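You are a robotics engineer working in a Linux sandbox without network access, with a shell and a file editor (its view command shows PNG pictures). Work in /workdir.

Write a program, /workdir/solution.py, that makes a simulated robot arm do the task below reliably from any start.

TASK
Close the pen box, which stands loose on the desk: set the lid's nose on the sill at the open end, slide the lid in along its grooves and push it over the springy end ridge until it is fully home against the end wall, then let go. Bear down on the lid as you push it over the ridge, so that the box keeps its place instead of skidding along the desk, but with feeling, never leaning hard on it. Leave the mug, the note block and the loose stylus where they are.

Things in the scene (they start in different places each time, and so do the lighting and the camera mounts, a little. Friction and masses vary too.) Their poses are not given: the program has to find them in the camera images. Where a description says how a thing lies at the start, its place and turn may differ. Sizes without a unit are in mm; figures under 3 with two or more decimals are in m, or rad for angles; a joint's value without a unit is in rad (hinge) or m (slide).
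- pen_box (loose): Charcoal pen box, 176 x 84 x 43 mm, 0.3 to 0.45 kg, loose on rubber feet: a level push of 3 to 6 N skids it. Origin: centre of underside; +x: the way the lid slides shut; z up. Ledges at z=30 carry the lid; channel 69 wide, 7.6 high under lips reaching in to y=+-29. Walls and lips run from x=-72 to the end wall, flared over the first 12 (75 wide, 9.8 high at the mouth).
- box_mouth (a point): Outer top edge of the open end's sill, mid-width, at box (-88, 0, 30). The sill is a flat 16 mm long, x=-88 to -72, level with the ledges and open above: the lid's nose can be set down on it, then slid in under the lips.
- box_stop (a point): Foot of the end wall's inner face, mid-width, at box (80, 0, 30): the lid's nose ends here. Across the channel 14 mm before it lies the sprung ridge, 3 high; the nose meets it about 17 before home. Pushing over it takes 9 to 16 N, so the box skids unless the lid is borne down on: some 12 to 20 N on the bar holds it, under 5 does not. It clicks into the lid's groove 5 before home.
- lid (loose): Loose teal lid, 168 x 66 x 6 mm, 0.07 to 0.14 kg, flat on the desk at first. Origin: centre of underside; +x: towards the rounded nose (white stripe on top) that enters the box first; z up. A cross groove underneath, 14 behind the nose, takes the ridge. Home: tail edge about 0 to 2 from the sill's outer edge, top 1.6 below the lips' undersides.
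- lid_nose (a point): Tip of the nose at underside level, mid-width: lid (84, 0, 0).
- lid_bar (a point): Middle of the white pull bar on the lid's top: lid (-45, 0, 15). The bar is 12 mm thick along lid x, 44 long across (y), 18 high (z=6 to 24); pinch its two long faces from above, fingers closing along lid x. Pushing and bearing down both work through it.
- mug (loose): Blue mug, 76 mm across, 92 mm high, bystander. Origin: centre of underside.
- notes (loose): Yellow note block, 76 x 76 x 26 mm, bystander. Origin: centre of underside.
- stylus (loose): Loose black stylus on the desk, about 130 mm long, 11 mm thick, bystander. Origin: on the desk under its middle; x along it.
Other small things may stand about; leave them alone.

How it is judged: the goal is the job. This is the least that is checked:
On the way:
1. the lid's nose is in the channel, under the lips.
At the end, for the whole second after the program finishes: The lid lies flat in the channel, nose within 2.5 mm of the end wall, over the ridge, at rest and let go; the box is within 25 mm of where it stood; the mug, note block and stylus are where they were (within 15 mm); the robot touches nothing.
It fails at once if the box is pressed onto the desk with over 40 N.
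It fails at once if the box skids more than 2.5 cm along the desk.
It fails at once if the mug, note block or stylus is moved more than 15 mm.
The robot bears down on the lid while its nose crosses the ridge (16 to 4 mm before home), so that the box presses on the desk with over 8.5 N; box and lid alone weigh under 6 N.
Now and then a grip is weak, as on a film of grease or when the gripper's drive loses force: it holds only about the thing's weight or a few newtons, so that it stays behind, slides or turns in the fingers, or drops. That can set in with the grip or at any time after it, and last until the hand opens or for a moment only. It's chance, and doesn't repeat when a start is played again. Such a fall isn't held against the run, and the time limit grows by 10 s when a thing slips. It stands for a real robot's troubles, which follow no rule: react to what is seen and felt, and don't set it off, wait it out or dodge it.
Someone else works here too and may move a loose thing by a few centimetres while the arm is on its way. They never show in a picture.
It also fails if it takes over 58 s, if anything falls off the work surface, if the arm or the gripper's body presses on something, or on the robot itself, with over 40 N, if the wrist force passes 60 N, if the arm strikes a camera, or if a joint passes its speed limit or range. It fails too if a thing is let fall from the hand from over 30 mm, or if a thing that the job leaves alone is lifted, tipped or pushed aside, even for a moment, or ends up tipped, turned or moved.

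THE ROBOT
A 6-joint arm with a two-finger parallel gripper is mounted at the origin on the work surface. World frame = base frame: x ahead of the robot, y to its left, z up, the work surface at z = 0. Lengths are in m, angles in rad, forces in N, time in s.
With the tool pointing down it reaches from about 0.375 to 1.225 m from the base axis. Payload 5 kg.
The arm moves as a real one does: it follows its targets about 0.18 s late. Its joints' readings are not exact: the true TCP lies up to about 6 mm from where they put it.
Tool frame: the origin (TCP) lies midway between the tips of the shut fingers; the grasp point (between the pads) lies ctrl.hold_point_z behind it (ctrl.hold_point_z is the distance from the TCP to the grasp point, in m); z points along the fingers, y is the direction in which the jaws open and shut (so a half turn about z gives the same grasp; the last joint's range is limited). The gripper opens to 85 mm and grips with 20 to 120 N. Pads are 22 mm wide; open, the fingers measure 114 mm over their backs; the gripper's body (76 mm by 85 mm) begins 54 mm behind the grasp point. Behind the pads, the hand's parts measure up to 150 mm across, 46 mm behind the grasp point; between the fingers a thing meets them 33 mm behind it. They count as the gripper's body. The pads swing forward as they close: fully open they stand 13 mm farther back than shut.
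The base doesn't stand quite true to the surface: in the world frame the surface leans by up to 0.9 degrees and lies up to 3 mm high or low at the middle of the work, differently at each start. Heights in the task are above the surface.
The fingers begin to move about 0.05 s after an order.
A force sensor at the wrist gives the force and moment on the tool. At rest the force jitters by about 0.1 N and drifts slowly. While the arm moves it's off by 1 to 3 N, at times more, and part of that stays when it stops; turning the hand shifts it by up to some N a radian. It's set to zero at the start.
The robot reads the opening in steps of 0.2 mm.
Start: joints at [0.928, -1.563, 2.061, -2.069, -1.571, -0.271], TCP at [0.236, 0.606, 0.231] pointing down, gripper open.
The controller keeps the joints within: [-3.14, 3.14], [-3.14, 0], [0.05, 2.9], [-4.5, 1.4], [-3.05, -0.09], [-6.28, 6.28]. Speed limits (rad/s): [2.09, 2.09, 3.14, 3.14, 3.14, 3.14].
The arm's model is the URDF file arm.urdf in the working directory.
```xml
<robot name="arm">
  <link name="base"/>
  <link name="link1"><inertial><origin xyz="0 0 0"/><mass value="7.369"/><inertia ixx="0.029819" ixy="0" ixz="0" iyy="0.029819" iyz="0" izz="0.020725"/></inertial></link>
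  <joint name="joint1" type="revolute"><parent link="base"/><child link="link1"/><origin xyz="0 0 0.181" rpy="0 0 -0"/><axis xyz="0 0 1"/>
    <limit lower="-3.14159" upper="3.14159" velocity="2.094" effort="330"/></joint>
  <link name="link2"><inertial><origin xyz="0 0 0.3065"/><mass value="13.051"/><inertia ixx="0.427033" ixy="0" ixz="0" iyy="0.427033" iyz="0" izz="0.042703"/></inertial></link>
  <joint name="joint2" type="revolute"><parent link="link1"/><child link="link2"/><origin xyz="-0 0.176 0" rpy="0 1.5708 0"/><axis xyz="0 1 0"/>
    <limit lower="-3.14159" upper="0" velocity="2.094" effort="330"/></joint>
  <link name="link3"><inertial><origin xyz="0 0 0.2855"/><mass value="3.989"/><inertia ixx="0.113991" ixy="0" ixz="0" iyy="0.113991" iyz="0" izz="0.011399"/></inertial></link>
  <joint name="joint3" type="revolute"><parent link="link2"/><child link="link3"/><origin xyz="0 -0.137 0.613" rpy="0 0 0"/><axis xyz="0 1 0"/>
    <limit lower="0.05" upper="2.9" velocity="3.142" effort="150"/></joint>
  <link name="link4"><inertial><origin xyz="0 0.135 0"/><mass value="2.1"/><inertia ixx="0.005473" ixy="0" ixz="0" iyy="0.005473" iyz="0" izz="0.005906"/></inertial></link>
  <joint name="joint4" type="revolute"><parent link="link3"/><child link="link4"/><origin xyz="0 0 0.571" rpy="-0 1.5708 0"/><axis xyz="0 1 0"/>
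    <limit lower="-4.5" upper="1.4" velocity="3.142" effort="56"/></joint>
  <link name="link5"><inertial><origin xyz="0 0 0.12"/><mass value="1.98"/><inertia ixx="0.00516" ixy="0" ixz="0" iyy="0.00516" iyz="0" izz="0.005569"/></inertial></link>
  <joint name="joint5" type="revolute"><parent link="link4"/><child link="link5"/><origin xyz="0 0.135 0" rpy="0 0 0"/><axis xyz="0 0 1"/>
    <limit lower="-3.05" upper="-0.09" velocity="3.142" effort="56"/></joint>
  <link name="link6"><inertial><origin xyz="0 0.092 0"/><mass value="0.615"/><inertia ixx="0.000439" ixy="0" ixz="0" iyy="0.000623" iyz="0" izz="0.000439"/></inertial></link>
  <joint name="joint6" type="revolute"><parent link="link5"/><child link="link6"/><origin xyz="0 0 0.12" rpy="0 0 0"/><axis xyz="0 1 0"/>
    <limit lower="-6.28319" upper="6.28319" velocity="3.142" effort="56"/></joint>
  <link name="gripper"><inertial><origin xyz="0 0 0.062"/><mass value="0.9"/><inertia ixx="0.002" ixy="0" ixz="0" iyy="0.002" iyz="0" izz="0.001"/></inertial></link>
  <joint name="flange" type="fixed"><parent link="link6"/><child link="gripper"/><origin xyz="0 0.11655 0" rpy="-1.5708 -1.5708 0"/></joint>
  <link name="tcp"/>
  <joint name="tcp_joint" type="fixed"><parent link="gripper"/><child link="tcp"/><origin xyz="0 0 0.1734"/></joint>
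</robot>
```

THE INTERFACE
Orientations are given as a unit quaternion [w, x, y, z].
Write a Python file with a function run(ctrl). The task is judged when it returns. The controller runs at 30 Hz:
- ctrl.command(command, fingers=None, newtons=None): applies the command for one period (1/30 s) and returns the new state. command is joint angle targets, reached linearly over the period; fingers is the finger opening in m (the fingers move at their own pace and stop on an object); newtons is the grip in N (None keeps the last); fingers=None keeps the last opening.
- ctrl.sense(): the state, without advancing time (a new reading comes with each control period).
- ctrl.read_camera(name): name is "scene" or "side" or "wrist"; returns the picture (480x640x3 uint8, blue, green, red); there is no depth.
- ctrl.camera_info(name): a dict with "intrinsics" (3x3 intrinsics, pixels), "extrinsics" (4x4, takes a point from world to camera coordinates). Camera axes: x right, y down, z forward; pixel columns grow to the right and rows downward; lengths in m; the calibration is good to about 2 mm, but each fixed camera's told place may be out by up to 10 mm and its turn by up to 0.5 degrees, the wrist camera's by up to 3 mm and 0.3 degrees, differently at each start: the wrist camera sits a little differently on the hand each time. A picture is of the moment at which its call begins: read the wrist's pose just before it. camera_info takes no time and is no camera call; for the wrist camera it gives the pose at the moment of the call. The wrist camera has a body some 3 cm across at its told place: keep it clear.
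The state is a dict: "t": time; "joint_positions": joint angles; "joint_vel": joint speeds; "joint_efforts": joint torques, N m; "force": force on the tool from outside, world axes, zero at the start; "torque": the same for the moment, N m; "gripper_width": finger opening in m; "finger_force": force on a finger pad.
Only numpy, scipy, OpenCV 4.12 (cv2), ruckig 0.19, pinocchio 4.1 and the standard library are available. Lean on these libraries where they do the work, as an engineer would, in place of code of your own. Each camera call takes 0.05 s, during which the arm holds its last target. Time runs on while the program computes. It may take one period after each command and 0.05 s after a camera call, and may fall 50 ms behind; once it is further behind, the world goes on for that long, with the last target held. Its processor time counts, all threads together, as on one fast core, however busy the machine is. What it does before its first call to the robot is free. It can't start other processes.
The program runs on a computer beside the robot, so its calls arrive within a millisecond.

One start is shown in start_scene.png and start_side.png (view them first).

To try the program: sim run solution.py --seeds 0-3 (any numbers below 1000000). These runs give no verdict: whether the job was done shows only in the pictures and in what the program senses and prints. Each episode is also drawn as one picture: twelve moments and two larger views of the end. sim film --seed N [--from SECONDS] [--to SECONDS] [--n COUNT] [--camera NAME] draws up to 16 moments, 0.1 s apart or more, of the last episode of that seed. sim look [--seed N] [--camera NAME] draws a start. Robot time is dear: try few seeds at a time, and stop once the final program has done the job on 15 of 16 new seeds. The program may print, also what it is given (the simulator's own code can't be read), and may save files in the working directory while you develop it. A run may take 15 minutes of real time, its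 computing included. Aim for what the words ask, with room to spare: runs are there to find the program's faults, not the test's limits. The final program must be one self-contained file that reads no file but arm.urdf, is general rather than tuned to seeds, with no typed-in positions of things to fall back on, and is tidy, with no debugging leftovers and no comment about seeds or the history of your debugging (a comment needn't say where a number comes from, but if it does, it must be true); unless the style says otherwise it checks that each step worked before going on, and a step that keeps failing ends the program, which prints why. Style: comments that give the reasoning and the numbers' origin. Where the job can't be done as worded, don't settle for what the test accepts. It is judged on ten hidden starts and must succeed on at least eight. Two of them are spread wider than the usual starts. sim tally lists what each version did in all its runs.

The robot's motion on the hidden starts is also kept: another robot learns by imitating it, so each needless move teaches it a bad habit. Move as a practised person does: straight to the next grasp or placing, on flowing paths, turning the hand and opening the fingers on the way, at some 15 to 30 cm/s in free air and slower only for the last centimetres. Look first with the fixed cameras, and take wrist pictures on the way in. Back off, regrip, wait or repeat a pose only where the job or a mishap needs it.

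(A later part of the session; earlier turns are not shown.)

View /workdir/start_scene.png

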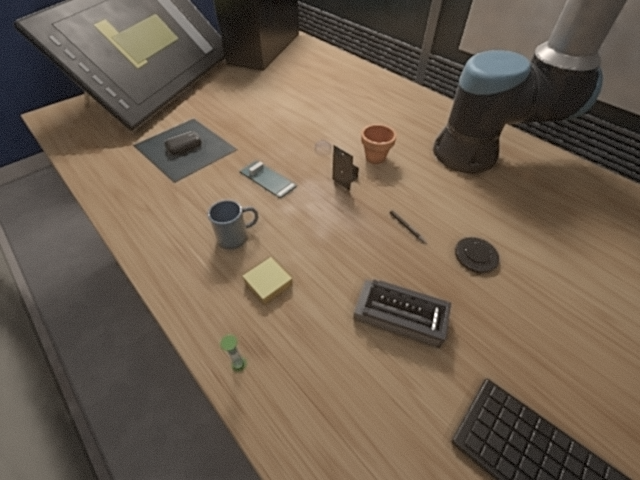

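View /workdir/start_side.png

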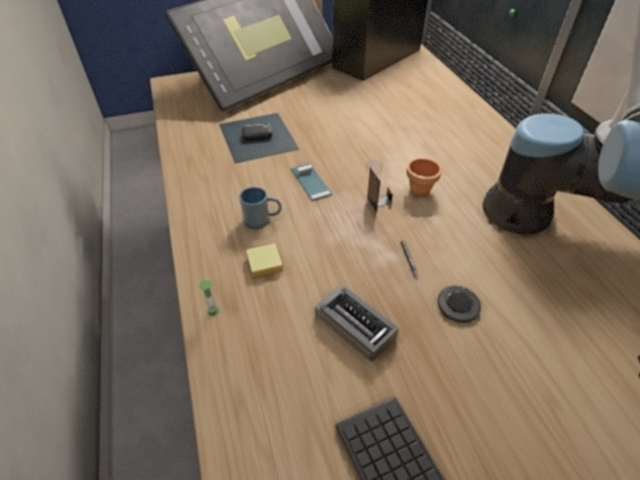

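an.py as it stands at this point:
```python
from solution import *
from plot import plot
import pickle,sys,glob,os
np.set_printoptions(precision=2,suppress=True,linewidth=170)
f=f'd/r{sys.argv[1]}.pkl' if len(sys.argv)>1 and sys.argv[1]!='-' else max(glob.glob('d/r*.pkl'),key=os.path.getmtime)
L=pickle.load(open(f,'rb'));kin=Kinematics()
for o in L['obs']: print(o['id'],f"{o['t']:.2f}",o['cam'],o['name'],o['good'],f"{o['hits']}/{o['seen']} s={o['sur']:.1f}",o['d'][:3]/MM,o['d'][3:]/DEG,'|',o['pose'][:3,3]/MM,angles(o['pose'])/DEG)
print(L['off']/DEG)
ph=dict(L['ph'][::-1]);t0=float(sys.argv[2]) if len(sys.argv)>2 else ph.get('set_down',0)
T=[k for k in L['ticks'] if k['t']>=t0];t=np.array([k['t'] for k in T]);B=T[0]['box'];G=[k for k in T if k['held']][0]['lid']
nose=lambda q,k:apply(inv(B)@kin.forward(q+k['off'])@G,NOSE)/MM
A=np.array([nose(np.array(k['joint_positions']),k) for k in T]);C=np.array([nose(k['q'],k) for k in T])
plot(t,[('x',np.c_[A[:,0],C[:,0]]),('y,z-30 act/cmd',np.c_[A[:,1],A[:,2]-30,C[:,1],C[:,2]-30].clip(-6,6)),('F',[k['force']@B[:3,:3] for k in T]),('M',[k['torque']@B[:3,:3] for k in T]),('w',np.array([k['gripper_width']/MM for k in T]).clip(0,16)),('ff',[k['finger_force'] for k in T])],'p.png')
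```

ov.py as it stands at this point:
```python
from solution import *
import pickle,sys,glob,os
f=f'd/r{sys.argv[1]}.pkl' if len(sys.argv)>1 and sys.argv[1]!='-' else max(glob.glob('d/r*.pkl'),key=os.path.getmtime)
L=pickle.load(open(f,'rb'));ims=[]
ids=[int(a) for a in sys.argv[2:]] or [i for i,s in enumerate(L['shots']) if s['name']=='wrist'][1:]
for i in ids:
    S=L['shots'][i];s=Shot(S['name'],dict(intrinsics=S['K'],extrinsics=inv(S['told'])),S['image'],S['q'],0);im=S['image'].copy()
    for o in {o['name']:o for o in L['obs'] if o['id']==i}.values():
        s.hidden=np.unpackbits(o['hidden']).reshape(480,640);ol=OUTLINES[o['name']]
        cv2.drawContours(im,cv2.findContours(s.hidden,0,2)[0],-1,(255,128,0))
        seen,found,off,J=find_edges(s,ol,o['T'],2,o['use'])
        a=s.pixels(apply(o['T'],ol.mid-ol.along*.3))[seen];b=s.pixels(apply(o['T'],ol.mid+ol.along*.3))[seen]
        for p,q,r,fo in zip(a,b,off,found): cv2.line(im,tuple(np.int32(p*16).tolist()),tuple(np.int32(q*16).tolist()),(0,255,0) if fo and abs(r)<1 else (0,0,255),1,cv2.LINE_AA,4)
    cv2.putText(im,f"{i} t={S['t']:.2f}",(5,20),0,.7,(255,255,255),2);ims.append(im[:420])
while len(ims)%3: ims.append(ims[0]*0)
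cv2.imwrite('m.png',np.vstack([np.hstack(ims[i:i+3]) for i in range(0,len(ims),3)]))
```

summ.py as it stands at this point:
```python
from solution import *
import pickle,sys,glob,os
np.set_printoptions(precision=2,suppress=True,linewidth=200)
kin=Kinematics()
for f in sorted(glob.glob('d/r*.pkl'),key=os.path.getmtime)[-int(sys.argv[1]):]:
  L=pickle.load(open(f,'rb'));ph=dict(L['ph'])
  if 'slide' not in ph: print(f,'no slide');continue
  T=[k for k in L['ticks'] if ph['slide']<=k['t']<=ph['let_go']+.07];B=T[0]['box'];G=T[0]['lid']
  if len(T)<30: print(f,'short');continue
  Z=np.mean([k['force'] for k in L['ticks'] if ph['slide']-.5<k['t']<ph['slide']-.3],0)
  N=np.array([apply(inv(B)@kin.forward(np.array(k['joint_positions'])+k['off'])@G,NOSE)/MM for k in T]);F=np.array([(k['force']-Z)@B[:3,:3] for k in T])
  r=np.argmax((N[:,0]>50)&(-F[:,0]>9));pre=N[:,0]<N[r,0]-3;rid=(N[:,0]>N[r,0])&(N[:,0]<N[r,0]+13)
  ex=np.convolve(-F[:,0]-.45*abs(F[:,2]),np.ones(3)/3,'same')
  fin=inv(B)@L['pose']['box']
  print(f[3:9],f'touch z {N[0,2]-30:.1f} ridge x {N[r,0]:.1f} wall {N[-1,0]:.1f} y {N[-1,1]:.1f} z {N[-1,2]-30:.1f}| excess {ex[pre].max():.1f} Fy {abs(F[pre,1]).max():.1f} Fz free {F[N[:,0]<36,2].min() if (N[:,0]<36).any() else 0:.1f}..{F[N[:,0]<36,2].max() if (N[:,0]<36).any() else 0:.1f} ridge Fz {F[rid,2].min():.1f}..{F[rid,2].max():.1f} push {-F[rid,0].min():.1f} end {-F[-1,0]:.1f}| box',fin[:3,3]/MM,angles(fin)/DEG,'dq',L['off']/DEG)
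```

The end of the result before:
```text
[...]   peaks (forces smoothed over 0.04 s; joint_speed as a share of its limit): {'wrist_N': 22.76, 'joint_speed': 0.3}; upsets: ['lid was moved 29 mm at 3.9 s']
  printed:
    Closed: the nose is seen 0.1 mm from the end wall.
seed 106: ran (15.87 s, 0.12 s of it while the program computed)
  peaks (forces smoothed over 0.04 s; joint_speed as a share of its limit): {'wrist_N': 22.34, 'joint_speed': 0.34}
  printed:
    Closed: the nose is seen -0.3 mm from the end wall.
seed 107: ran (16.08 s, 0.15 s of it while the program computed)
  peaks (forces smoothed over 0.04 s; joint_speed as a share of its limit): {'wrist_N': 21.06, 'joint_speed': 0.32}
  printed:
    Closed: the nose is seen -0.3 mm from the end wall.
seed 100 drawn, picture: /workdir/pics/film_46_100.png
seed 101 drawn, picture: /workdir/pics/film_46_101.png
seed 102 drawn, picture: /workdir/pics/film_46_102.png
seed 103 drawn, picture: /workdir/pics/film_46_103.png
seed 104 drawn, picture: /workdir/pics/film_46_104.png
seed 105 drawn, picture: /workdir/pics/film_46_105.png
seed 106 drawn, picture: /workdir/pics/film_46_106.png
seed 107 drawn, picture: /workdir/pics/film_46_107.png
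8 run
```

```bash
cd /workdir; sim run dev.py --seeds 100-100 | grep -v drawn; python an.py | sed -n 2,26p; python ov.py - 9 10 11 12 13 14; cp m.png m9.png; sim run dev.py --seeds 103-103 | grep -v drawn;  python an.py | sed -n 2,26p;  python ov.py - 7 8 9 10 11 12
```

View /workdir/m9.png

View /workdir/m.png

```text
seed 100: ran (16.08 s, 0.13 s of it while the program computed)
  peaks (forces smoothed over 0.04 s; joint_speed as a share of its limit): {'wrist_N': 32.02, 'joint_speed': 0.33}
  printed:
    Closed: the nose is seen 0.2 mm from the end wall.
    941105 survey@0.0 reach@0.0 pinch@4.98 carry@5.35 set_down@7.33 slide@7.9 let_go@13.67 verify@14.73
1 run
1 0.00 scene box True 61/62 s=0.5 [-2.38  2.86  1.72] [-0.03  0.99 -0.28] | [573.81 140.22  -0.13] [-0.    0.09 65.51]
2 0.00 side box True 51/62 s=0.7 [-2.19 -4.49 -3.86] [0.06 0.24 0.57] | [575.26 139.52  -0.2 ] [ 0.01  0.13 65.82]
1 0.00 scene lid True 34/36 s=3.9 [ 12.7  -11.04  20.18] [ 2.05 -1.55 -1.83] | [ 569.08 -242.12    0.58] [ 0.27  0.02 97.05]
2 0.00 side lid True 33/36 s=1.5 [16.28 -8.03 12.75] [ 0.77 -0.95  0.55] | [ 570.36 -241.11    0.5 ] [ 0.33 -0.04 97.42]
3 1.95 scene box True 55/62 s=0.2 [-0.63  0.25 -1.53] [-0.05  0.35 -0.14] | [576.56 140.01   0.29] [ 0.29  0.17 65.78]
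4 2.07 wrist box True 41/62 s=2.0 [-4.56  1.74 -1.64] [ 1.5   0.62 -0.22] | [574.53 138.14   0.08] [ 0.42  0.34 65.71]
5 2.42 wrist box True 41/58 s=4.7 [-1.12 -2.26 -1.73] [-0.47 -0.83 -0.3 ] | [575.16 136.77  -1.18] [ 0.29  0.35 65.64]
6 2.80 wrist box True 42/60 s=3.5 [ 0.06 -0.64 -5.26] [ 1.86  0.28 -0.11] | [576.08 136.72  -1.79] [ 0.36  0.42 65.59]
7 3.18 wrist box True 50/62 s=1.9 [-1.55 -0.7   1.43] [0.17 0.06 0.05] | [575.28 136.4   -2.56] [ 0.36  0.48 65.59]
8 3.37 scene lid True 35/36 s=3.6 [ 12.1  -10.23  16.45] [ 1.96 -1.54 -0.34] | [ 569.2  -244.78   -0.58] [ 0.67  0.14 97.21]
9 3.48 wrist lid True 32/36 s=7.6 [-1.65  2.46 -2.71] [ 0.54 -1.75  0.54] | [ 567.65 -246.83   -2.14] [ 0.72 -0.23 97.67]
10 3.87 wrist lid True 30/36 s=2.9 [ 0.61  0.36 -1.37] [ 0.68 -0.6   0.13] | [ 567.84 -246.29   -1.94] [ 0.78 -0.27 97.76]
11 4.22 wrist lid True 21/28 s=12.6 [ 2.13 -0.28 -0.9 ] [ 0.46 -0.52  0.33] | [ 568.03 -244.25   -0.99] [ 0.86 -0.2  97.94]
12 4.60 wrist lid False 16/26 s=4.1 [ 1.35  0.73 -0.39] [ 0.75 -0.3   0.08] | [ 568.03 -244.25   -0.99] [ 0.86 -0.2  97.94]
13 5.68 wrist lid True 20/25 s=3.7 [-0.34  0.    1.76] [-0.29  0.07 -0.18] | [44.84  0.74 -8.48] [-0.03  0.03 -0.13]
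14 6.07 wrist lid True 20/25 s=0.9 [-0.12 -0.08  0.09] [-0.27 -0.01  0.07] | [44.8   0.7  -8.44] [-0.12  0.04 -0.08]
15 6.22 scene box True 60/62 s=0.2 [-0.72  0.67 -0.97] [-0.45  0.41  0.06] | [575.84 138.44  -1.66] [ 0.77  0.37 65.62]
16 6.60 wrist lid True 25/25 s=20.9 [ 0.19 -0.74  1.6 ] [-0.61 -0.36 -0.03] | [44.91  0.43 -7.78] [-0.29 -0.   -0.09]
17 6.75 scene box True 59/62 s=0.4 [-1.14  0.8  -1.68] [-0.51  0.64  0.1 ] | [575.74 138.44  -1.71] [ 0.76  0.38 65.64]
18 7.33 scene box True 55/62 s=0.2 [-0.55  1.06 -2.12] [-0.13  0.12  0.03] | [575.75 138.49  -1.71] [ 0.76  0.39 65.64]
19 7.33 wrist lid True 24/25 s=7.4 [ 0.06 -0.46  0.94] [-0.43 -0.22  0.  ] | [44.96  0.27 -7.43] [-0.4  -0.03 -0.09]
20 8.93 wrist lid True 18/19 s=3.4 [ 0.02 -0.32  0.66] [-0.1  -0.18  0.02] | [44.99  0.16 -7.19] [-0.42 -0.04 -0.07]
21 9.65 wrist lid True 14/15 s=3.1 [ 0.04 -0.33  0.51] [ 0.04 -0.19  0.03] | [45.02  0.02 -7.  ] [-0.41 -0.05 -0.05]
22 14.73 wrist box True 22/23 s=5.8 [2.92 2.33 2.13] [-0.27 -0.34  0.23] | [573.91 142.02  -1.42] [ 0.78  0.28 65.83]
22 14.73 wrist lid True 10/10 s=5.8 [-0.5  -0.5   2.67] [-0.29 -0.35 -0.03] | [572.37 137.17  28.98] [ 0.75  0.19 65.64]
seed 103: ran (21.83 s, 0.07 s of it while the program computed)
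  peaks (forces smoothed over 0.04 s; joint_speed as a share of its limit): {'wrist_N': 22.83, 'joint_speed': 0.57}; upsets: ['lid was moved 18 mm at 3.7 s']
  printed:
    Closed: the nose is seen -0.5 mm from the end wall.
    895572 survey@0.0 reach@0.0 reach@3.8 pinch@10.58 carry@10.92 set_down@13.38 slide@14.08 let_go@19.42 verify@20.48
1 run
1 0.00 scene box True 60/62 s=0.8 [ -8.57   2.27 -12.2 ] [-0.48  0.39  0.02] | [461.97 161.2   -0.51] [ -0.06   0.07 103.92]
2 0.00 side box True 59/62 s=3.0 [13.15  3.85 -0.29] [-1.31  0.98  0.37] | [457.98 164.94  -1.43] [ -0.19   0.23 104.26]
1 0.00 scene lid False 25/36 s=2.1 [-1.11 -1.08 -0.95] [-0.48  2.22 -0.76] | [ 523.31 -337.21    0.36] [  0.25  -0.13 -98.97]
2 0.00 side lid True 32/36 s=0.8 [ 5.92  0.95 -4.8 ] [-0.02  1.42  0.21] | [ 524.21 -338.86   -0.33] [  0.25  -0.01 -98.77]
3 2.45 scene box True 60/62 s=0.4 [-1.02  5.21 -8.03] [-0.19  0.53 -0.06] | [457.53 164.75  -1.41] [ -0.25   0.17 104.21]
4 2.57 wrist box True 42/42 s=3.5 [-0.05 -5.73 -1.08] [ 0.38 -0.21 -0.84] | [462.16 166.49  -1.26] [ -0.27   0.04 103.68]
5 2.92 wrist box True 56/59 s=0.8 [ 0.42 -1.35 -2.57] [-0.22  0.28 -0.11] | [462.89 167.    -2.26] [ -0.38   0.17 103.62]
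7 3.68 scene lid True 27/36 s=17.1 [17.34  4.85 11.35] [ 0.21 -0.23 -0.02] | [ 526.58 -351.31   -1.21] [  0.39   0.05 -98.84]
8 3.80 wrist lid True 28/28 s=2.8 [-0.46 -0.4   0.89] [-1.14 -0.74 -0.06] | [ 525.15 -355.81   -1.35] [-0.56 -0.13 81.46]
9 4.18 wrist lid True 26/28 s=0.8 [-0.4  -0.44 -0.48] [-0.54 -0.23  0.02] | [ 525.35 -356.39   -1.75] [-0.68 -0.19 81.48]
10 4.57 wrist lid True 25/26 s=0.3 [-0.1  -0.09 -0.2 ] [-0.38 -0.15  0.03] | [ 525.28 -356.48   -1.88] [-0.74 -0.22 81.5 ]
11 4.92 wrist lid True 22/22 s=0.1 [-0.15 -0.13 -0.37] [ 0.08 -0.08 -0.02] | [ 525.35 -356.58   -1.94] [-0.73 -0.23 81.49]
12 5.30 wrist lid True 22/22 s=0.4 [-0.23 -0.3  -0.5 ] [ 0.19 -0.03 -0.02] | [ 525.51 -356.77   -1.95] [-0.72 -0.22 81.5 ]
13 5.68 wrist lid True 18/18 s=1.6 [-0.47 -0.38 -1.78] [ 0.43  0.1  -0.  ] | [ 525.82 -356.8    -2.39] [-0.68 -0.23 81.5 ]
14 6.07 wrist lid True 20/20 s=1.5 [-0.45  0.07 -1.85] [ 0.06  0.09 -0.01] | [ 525.95 -356.67   -2.87] [-0.68 -0.26 81.49]
15 6.42 wrist lid True 25/25 s=1.5 [-0.28  0.29 -1.57] [-0.26  0.03 -0.01] | [ 525.98 -356.53   -3.24] [-0.72 -0.3  81.48]
16 6.80 wrist lid True 29/29 s=2.1 [-0.13  0.34  0.03] [-0.74  0.28 -0.02] | [ 525.8  -356.26   -3.2 ] [-0.81 -0.25 81.45]
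17 7.18 wrist lid True 31/31 s=2.1 [0.05 0.17 0.16] [-0.89  0.19 -0.04] | [ 525.66 -356.08   -3.22] [-0.93 -0.23 81.41]
18 7.57 wrist lid True 31/32 s=2.2 [-0.15 -0.04  0.89] [-0.86  0.06 -0.03] | [ 525.38 -355.99   -3.2 ] [-1.05 -0.22 81.36]
19 7.92 wrist lid True 23/27 s=0.9 [-0.05  0.07  0.67] [-0.09  0.02 -0.02] | [ 525.37 -356.07   -2.94] [-1.05 -0.2  81.33]
20 8.30 wrist lid True 25/27 s=2.2 [ 0.48  0.25 -0.67] [-0.11 -0.04 -0.01] | [ 525.69 -356.06   -2.75] [-1.07 -0.21 81.35]
21 8.68 wrist lid True 27/27 s=0.8 [ 0.29  0.15 -0.43] [ 0.11 -0.04  0.  ] | [ 525.89 -356.02   -2.63] [-1.05 -0.22 81.37]
22 9.07 wrist lid True 24/26 s=0.2 [ 0.07  0.03 -0.05] [ 0.24  0.01 -0.  ] | [ 525.98 -356.03   -2.54] [-1.02 -0.21 81.37]
23 9.45 wrist lid True 26/26 s=0.5 [ 0.21  0.06 -0.37] [ 0.09 -0.03  0.01] | [ 526.12 -355.9    -2.54] [-1.02 -0.23 81.39]
24 9.83 wrist lid True 22/23 s=0.6 [ 0.12  0.06 -0.14] [ 0.28  0.06 -0.03] | [ 526.2  -355.85   -2.46] [-0.97 -0.23 81.38]
```

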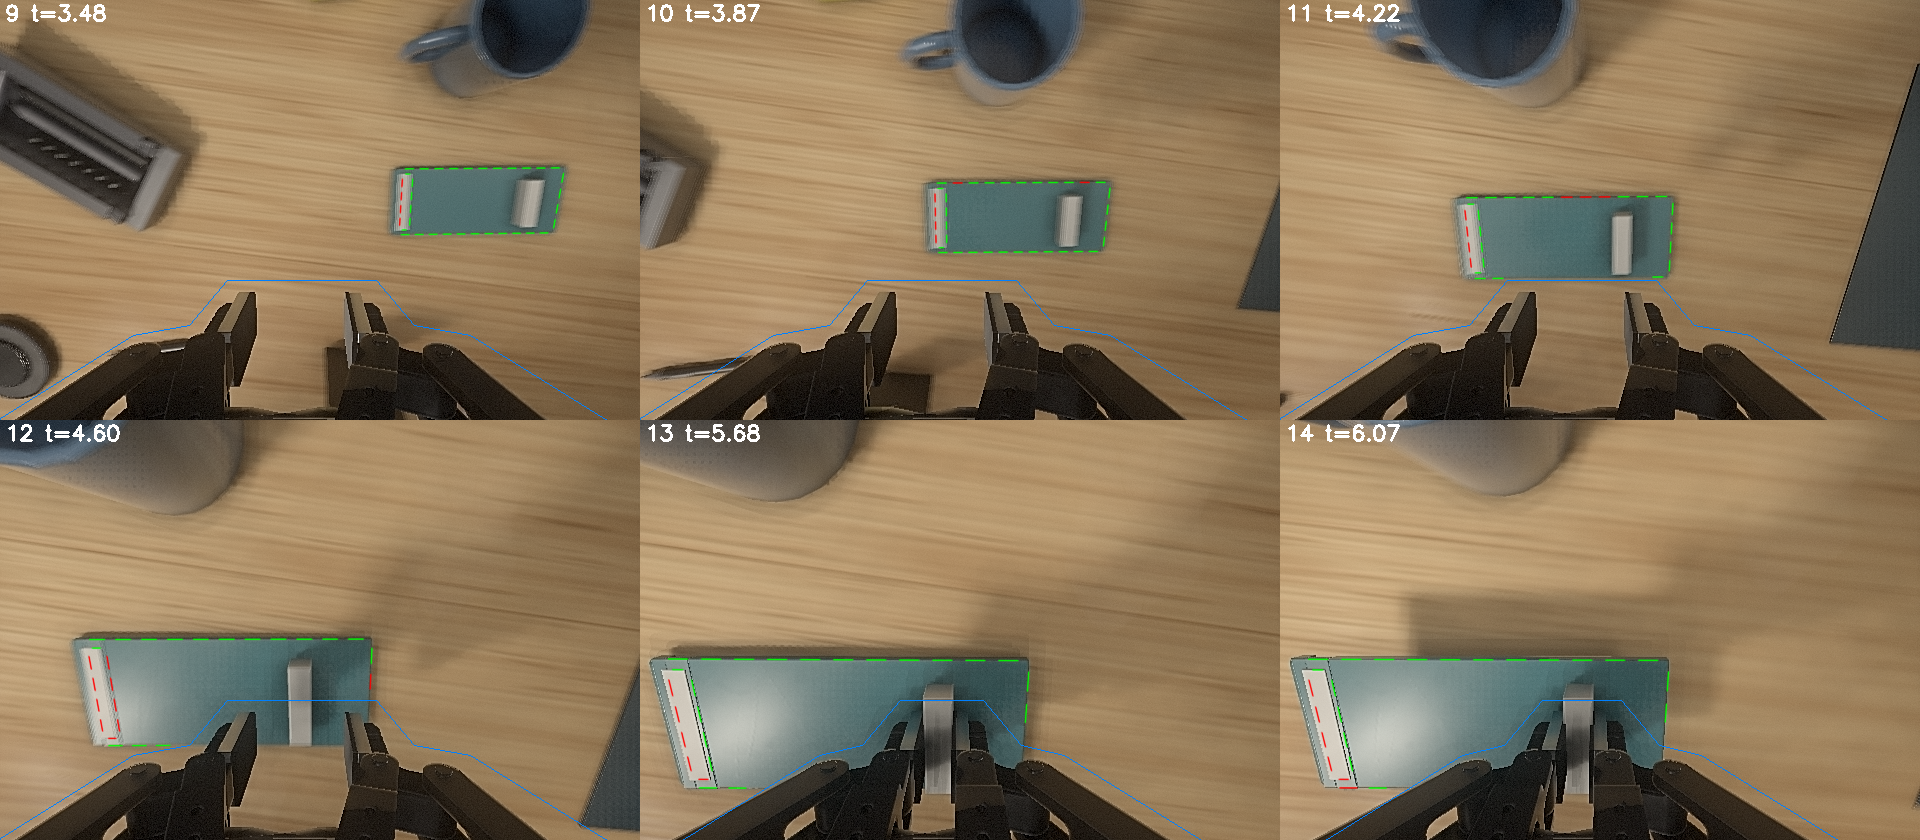

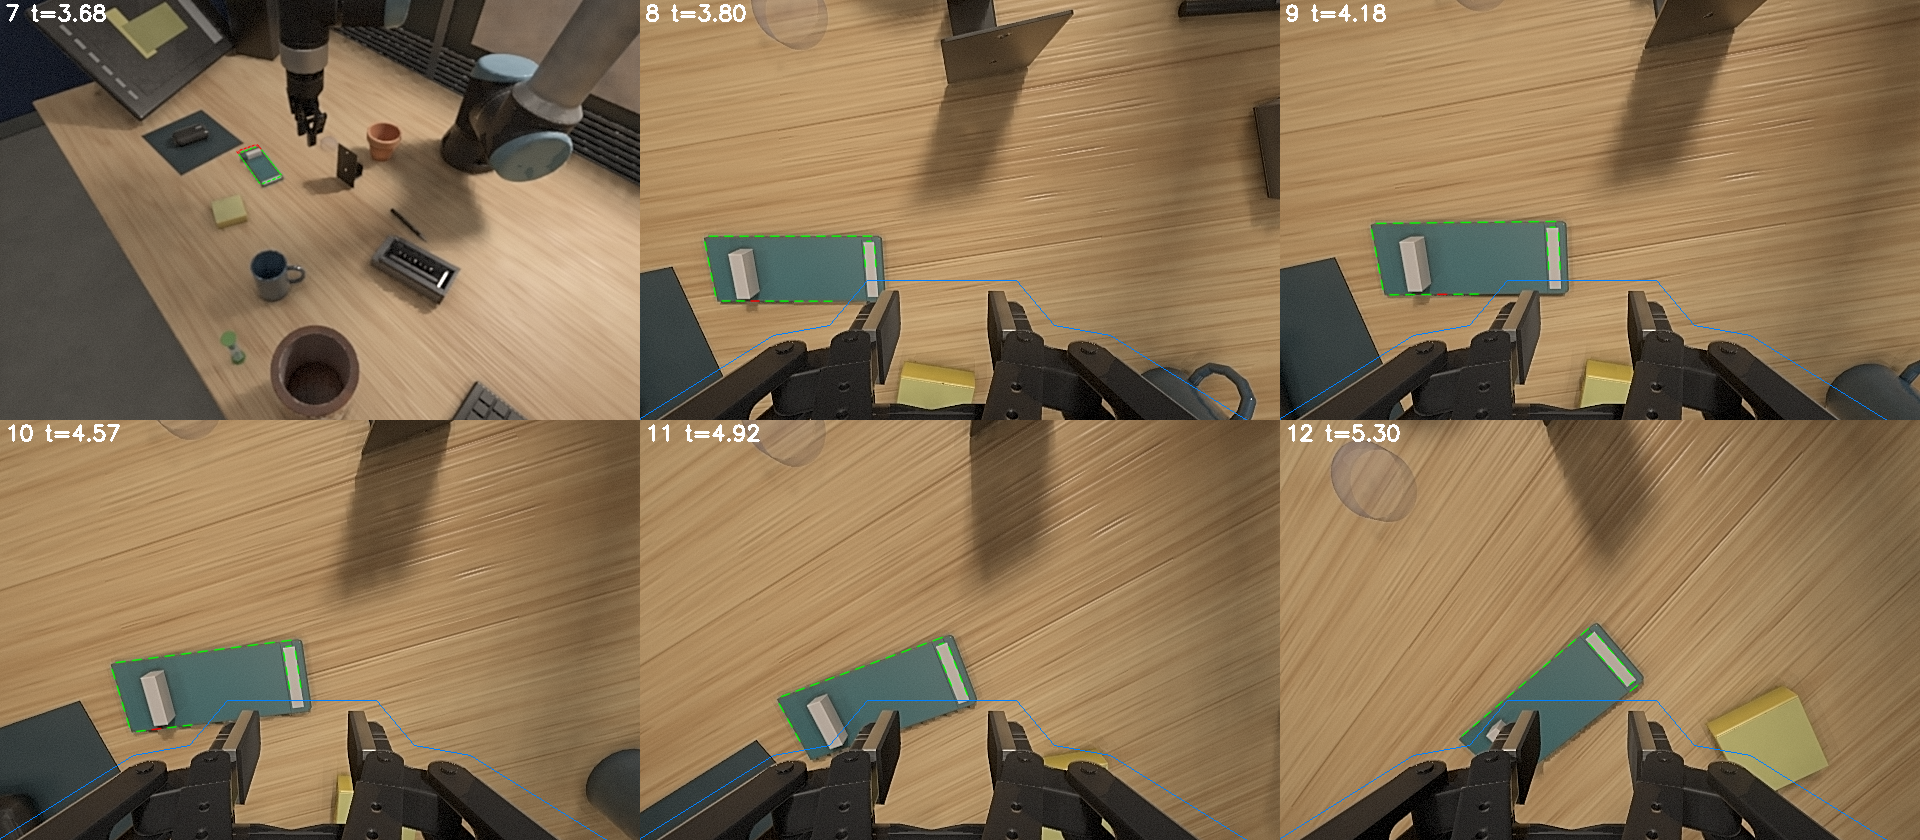

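```bash
cd /workdir; python - <<'E'
import pickle,cv2,numpy as np
np.set_printoptions(linewidth=220)
L=pickle.load(open('d/r941105.pkl','rb'));S=L['shots']
print(S[10]['image'][212:218,278:318].mean(0).T.round().astype(int)); print(S[13]['image'][300:301,20:70].mean(0).T.round().astype(int))
def c(i,x,y,w=300,h=200,k=3): return cv2.resize(S[i]['image'][y:y+h,x:x+w],None,fx=k,fy=k,interpolation=cv2.INTER_CUBIC)
cv2.imwrite('m.png',np.vstack([np.hstack([c(10,240,130),c(12,40,190)]),np.hstack([c(6,200,20),c(7,60,40)])]))
E
python an.py 941105 >/dev/null; python summ.py 2
```

View /workdir/m.png

View /workdir/p.png

```text
[[106 108 105 108 100 109 100 108  99 104 108 128 128 153 137 159 154 150 168 165 165 162 151 157 138 146 120 132 110  99  99 108 109 110 107 108 108 108 108 108]
 [142 144 140 140 128 135 121 126 113 116 118 136 137 161 146 169 164 160 180 176 177 173 161 166 146 154 126 137 114 101 100 110 110 111 108 109 108 108 108 109]
 [169 170 164 163 147 149 131 130 112 111 111 130 131 158 145 170 166 164 184 182 182 178 164 167 144 148 117 124  96  79  74  81  80  80  77  78  78  78  78  78]]
[[112 111 116 124 120  96 128 123 166 162 160 156 150 148 195 200 193 193 191 191 188 190 189 191 189 191 191 190 191 190 190 190 191 194 202 189  34 191 188 196 228  62 130 190 179 176 176 173 172 174]
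 [145 143 145 147 137 107 135 128 172 168 166 163 158 156 205 211 204 205 203 203 200 202 201 203 201 203 203 202 203 202 202 202 203 205 212 199  42 199 195 202 234  67 135 196 185 183 183 180 179 181]
 [169 165 162 158 139 102 125 117 160 157 157 155 152 154 206 214 210 211 210 209 206 209 208 210 207 210 209 209 210 209 209 209 210 211 218 203  44 198 192 196 226  57 124 186 176 176 176 174 173 175]]
941105 touch z 2.6 ridge x 65.1 wall 81.8 y 1.2 z 2.2| excess 1.1 Fy 6.5 Fz free -1.2..2.7 ridge Fz 16.8..29.3 push 18.5 end 6.9| box [1.56 3.36 0.58] [-0.01 -0.19  0.14] dq [ 0.35 -0.2  -0.   -0.12  0.35 -0.73]
895572 touch z 0.5 ridge x 63.8 wall 80.3 y 0.3 z -0.2| excess 0.4 Fy 1.1 Fz free -1.0..1.7 ridge Fz 16.6..24.4 push 13.3 end 5.7| box [0.34 0.83 0.35] [ 0.09 -0.04  0.09] dq [ 0.37 -0.06 -0.06 -0.06  0.39 -0.83]
```

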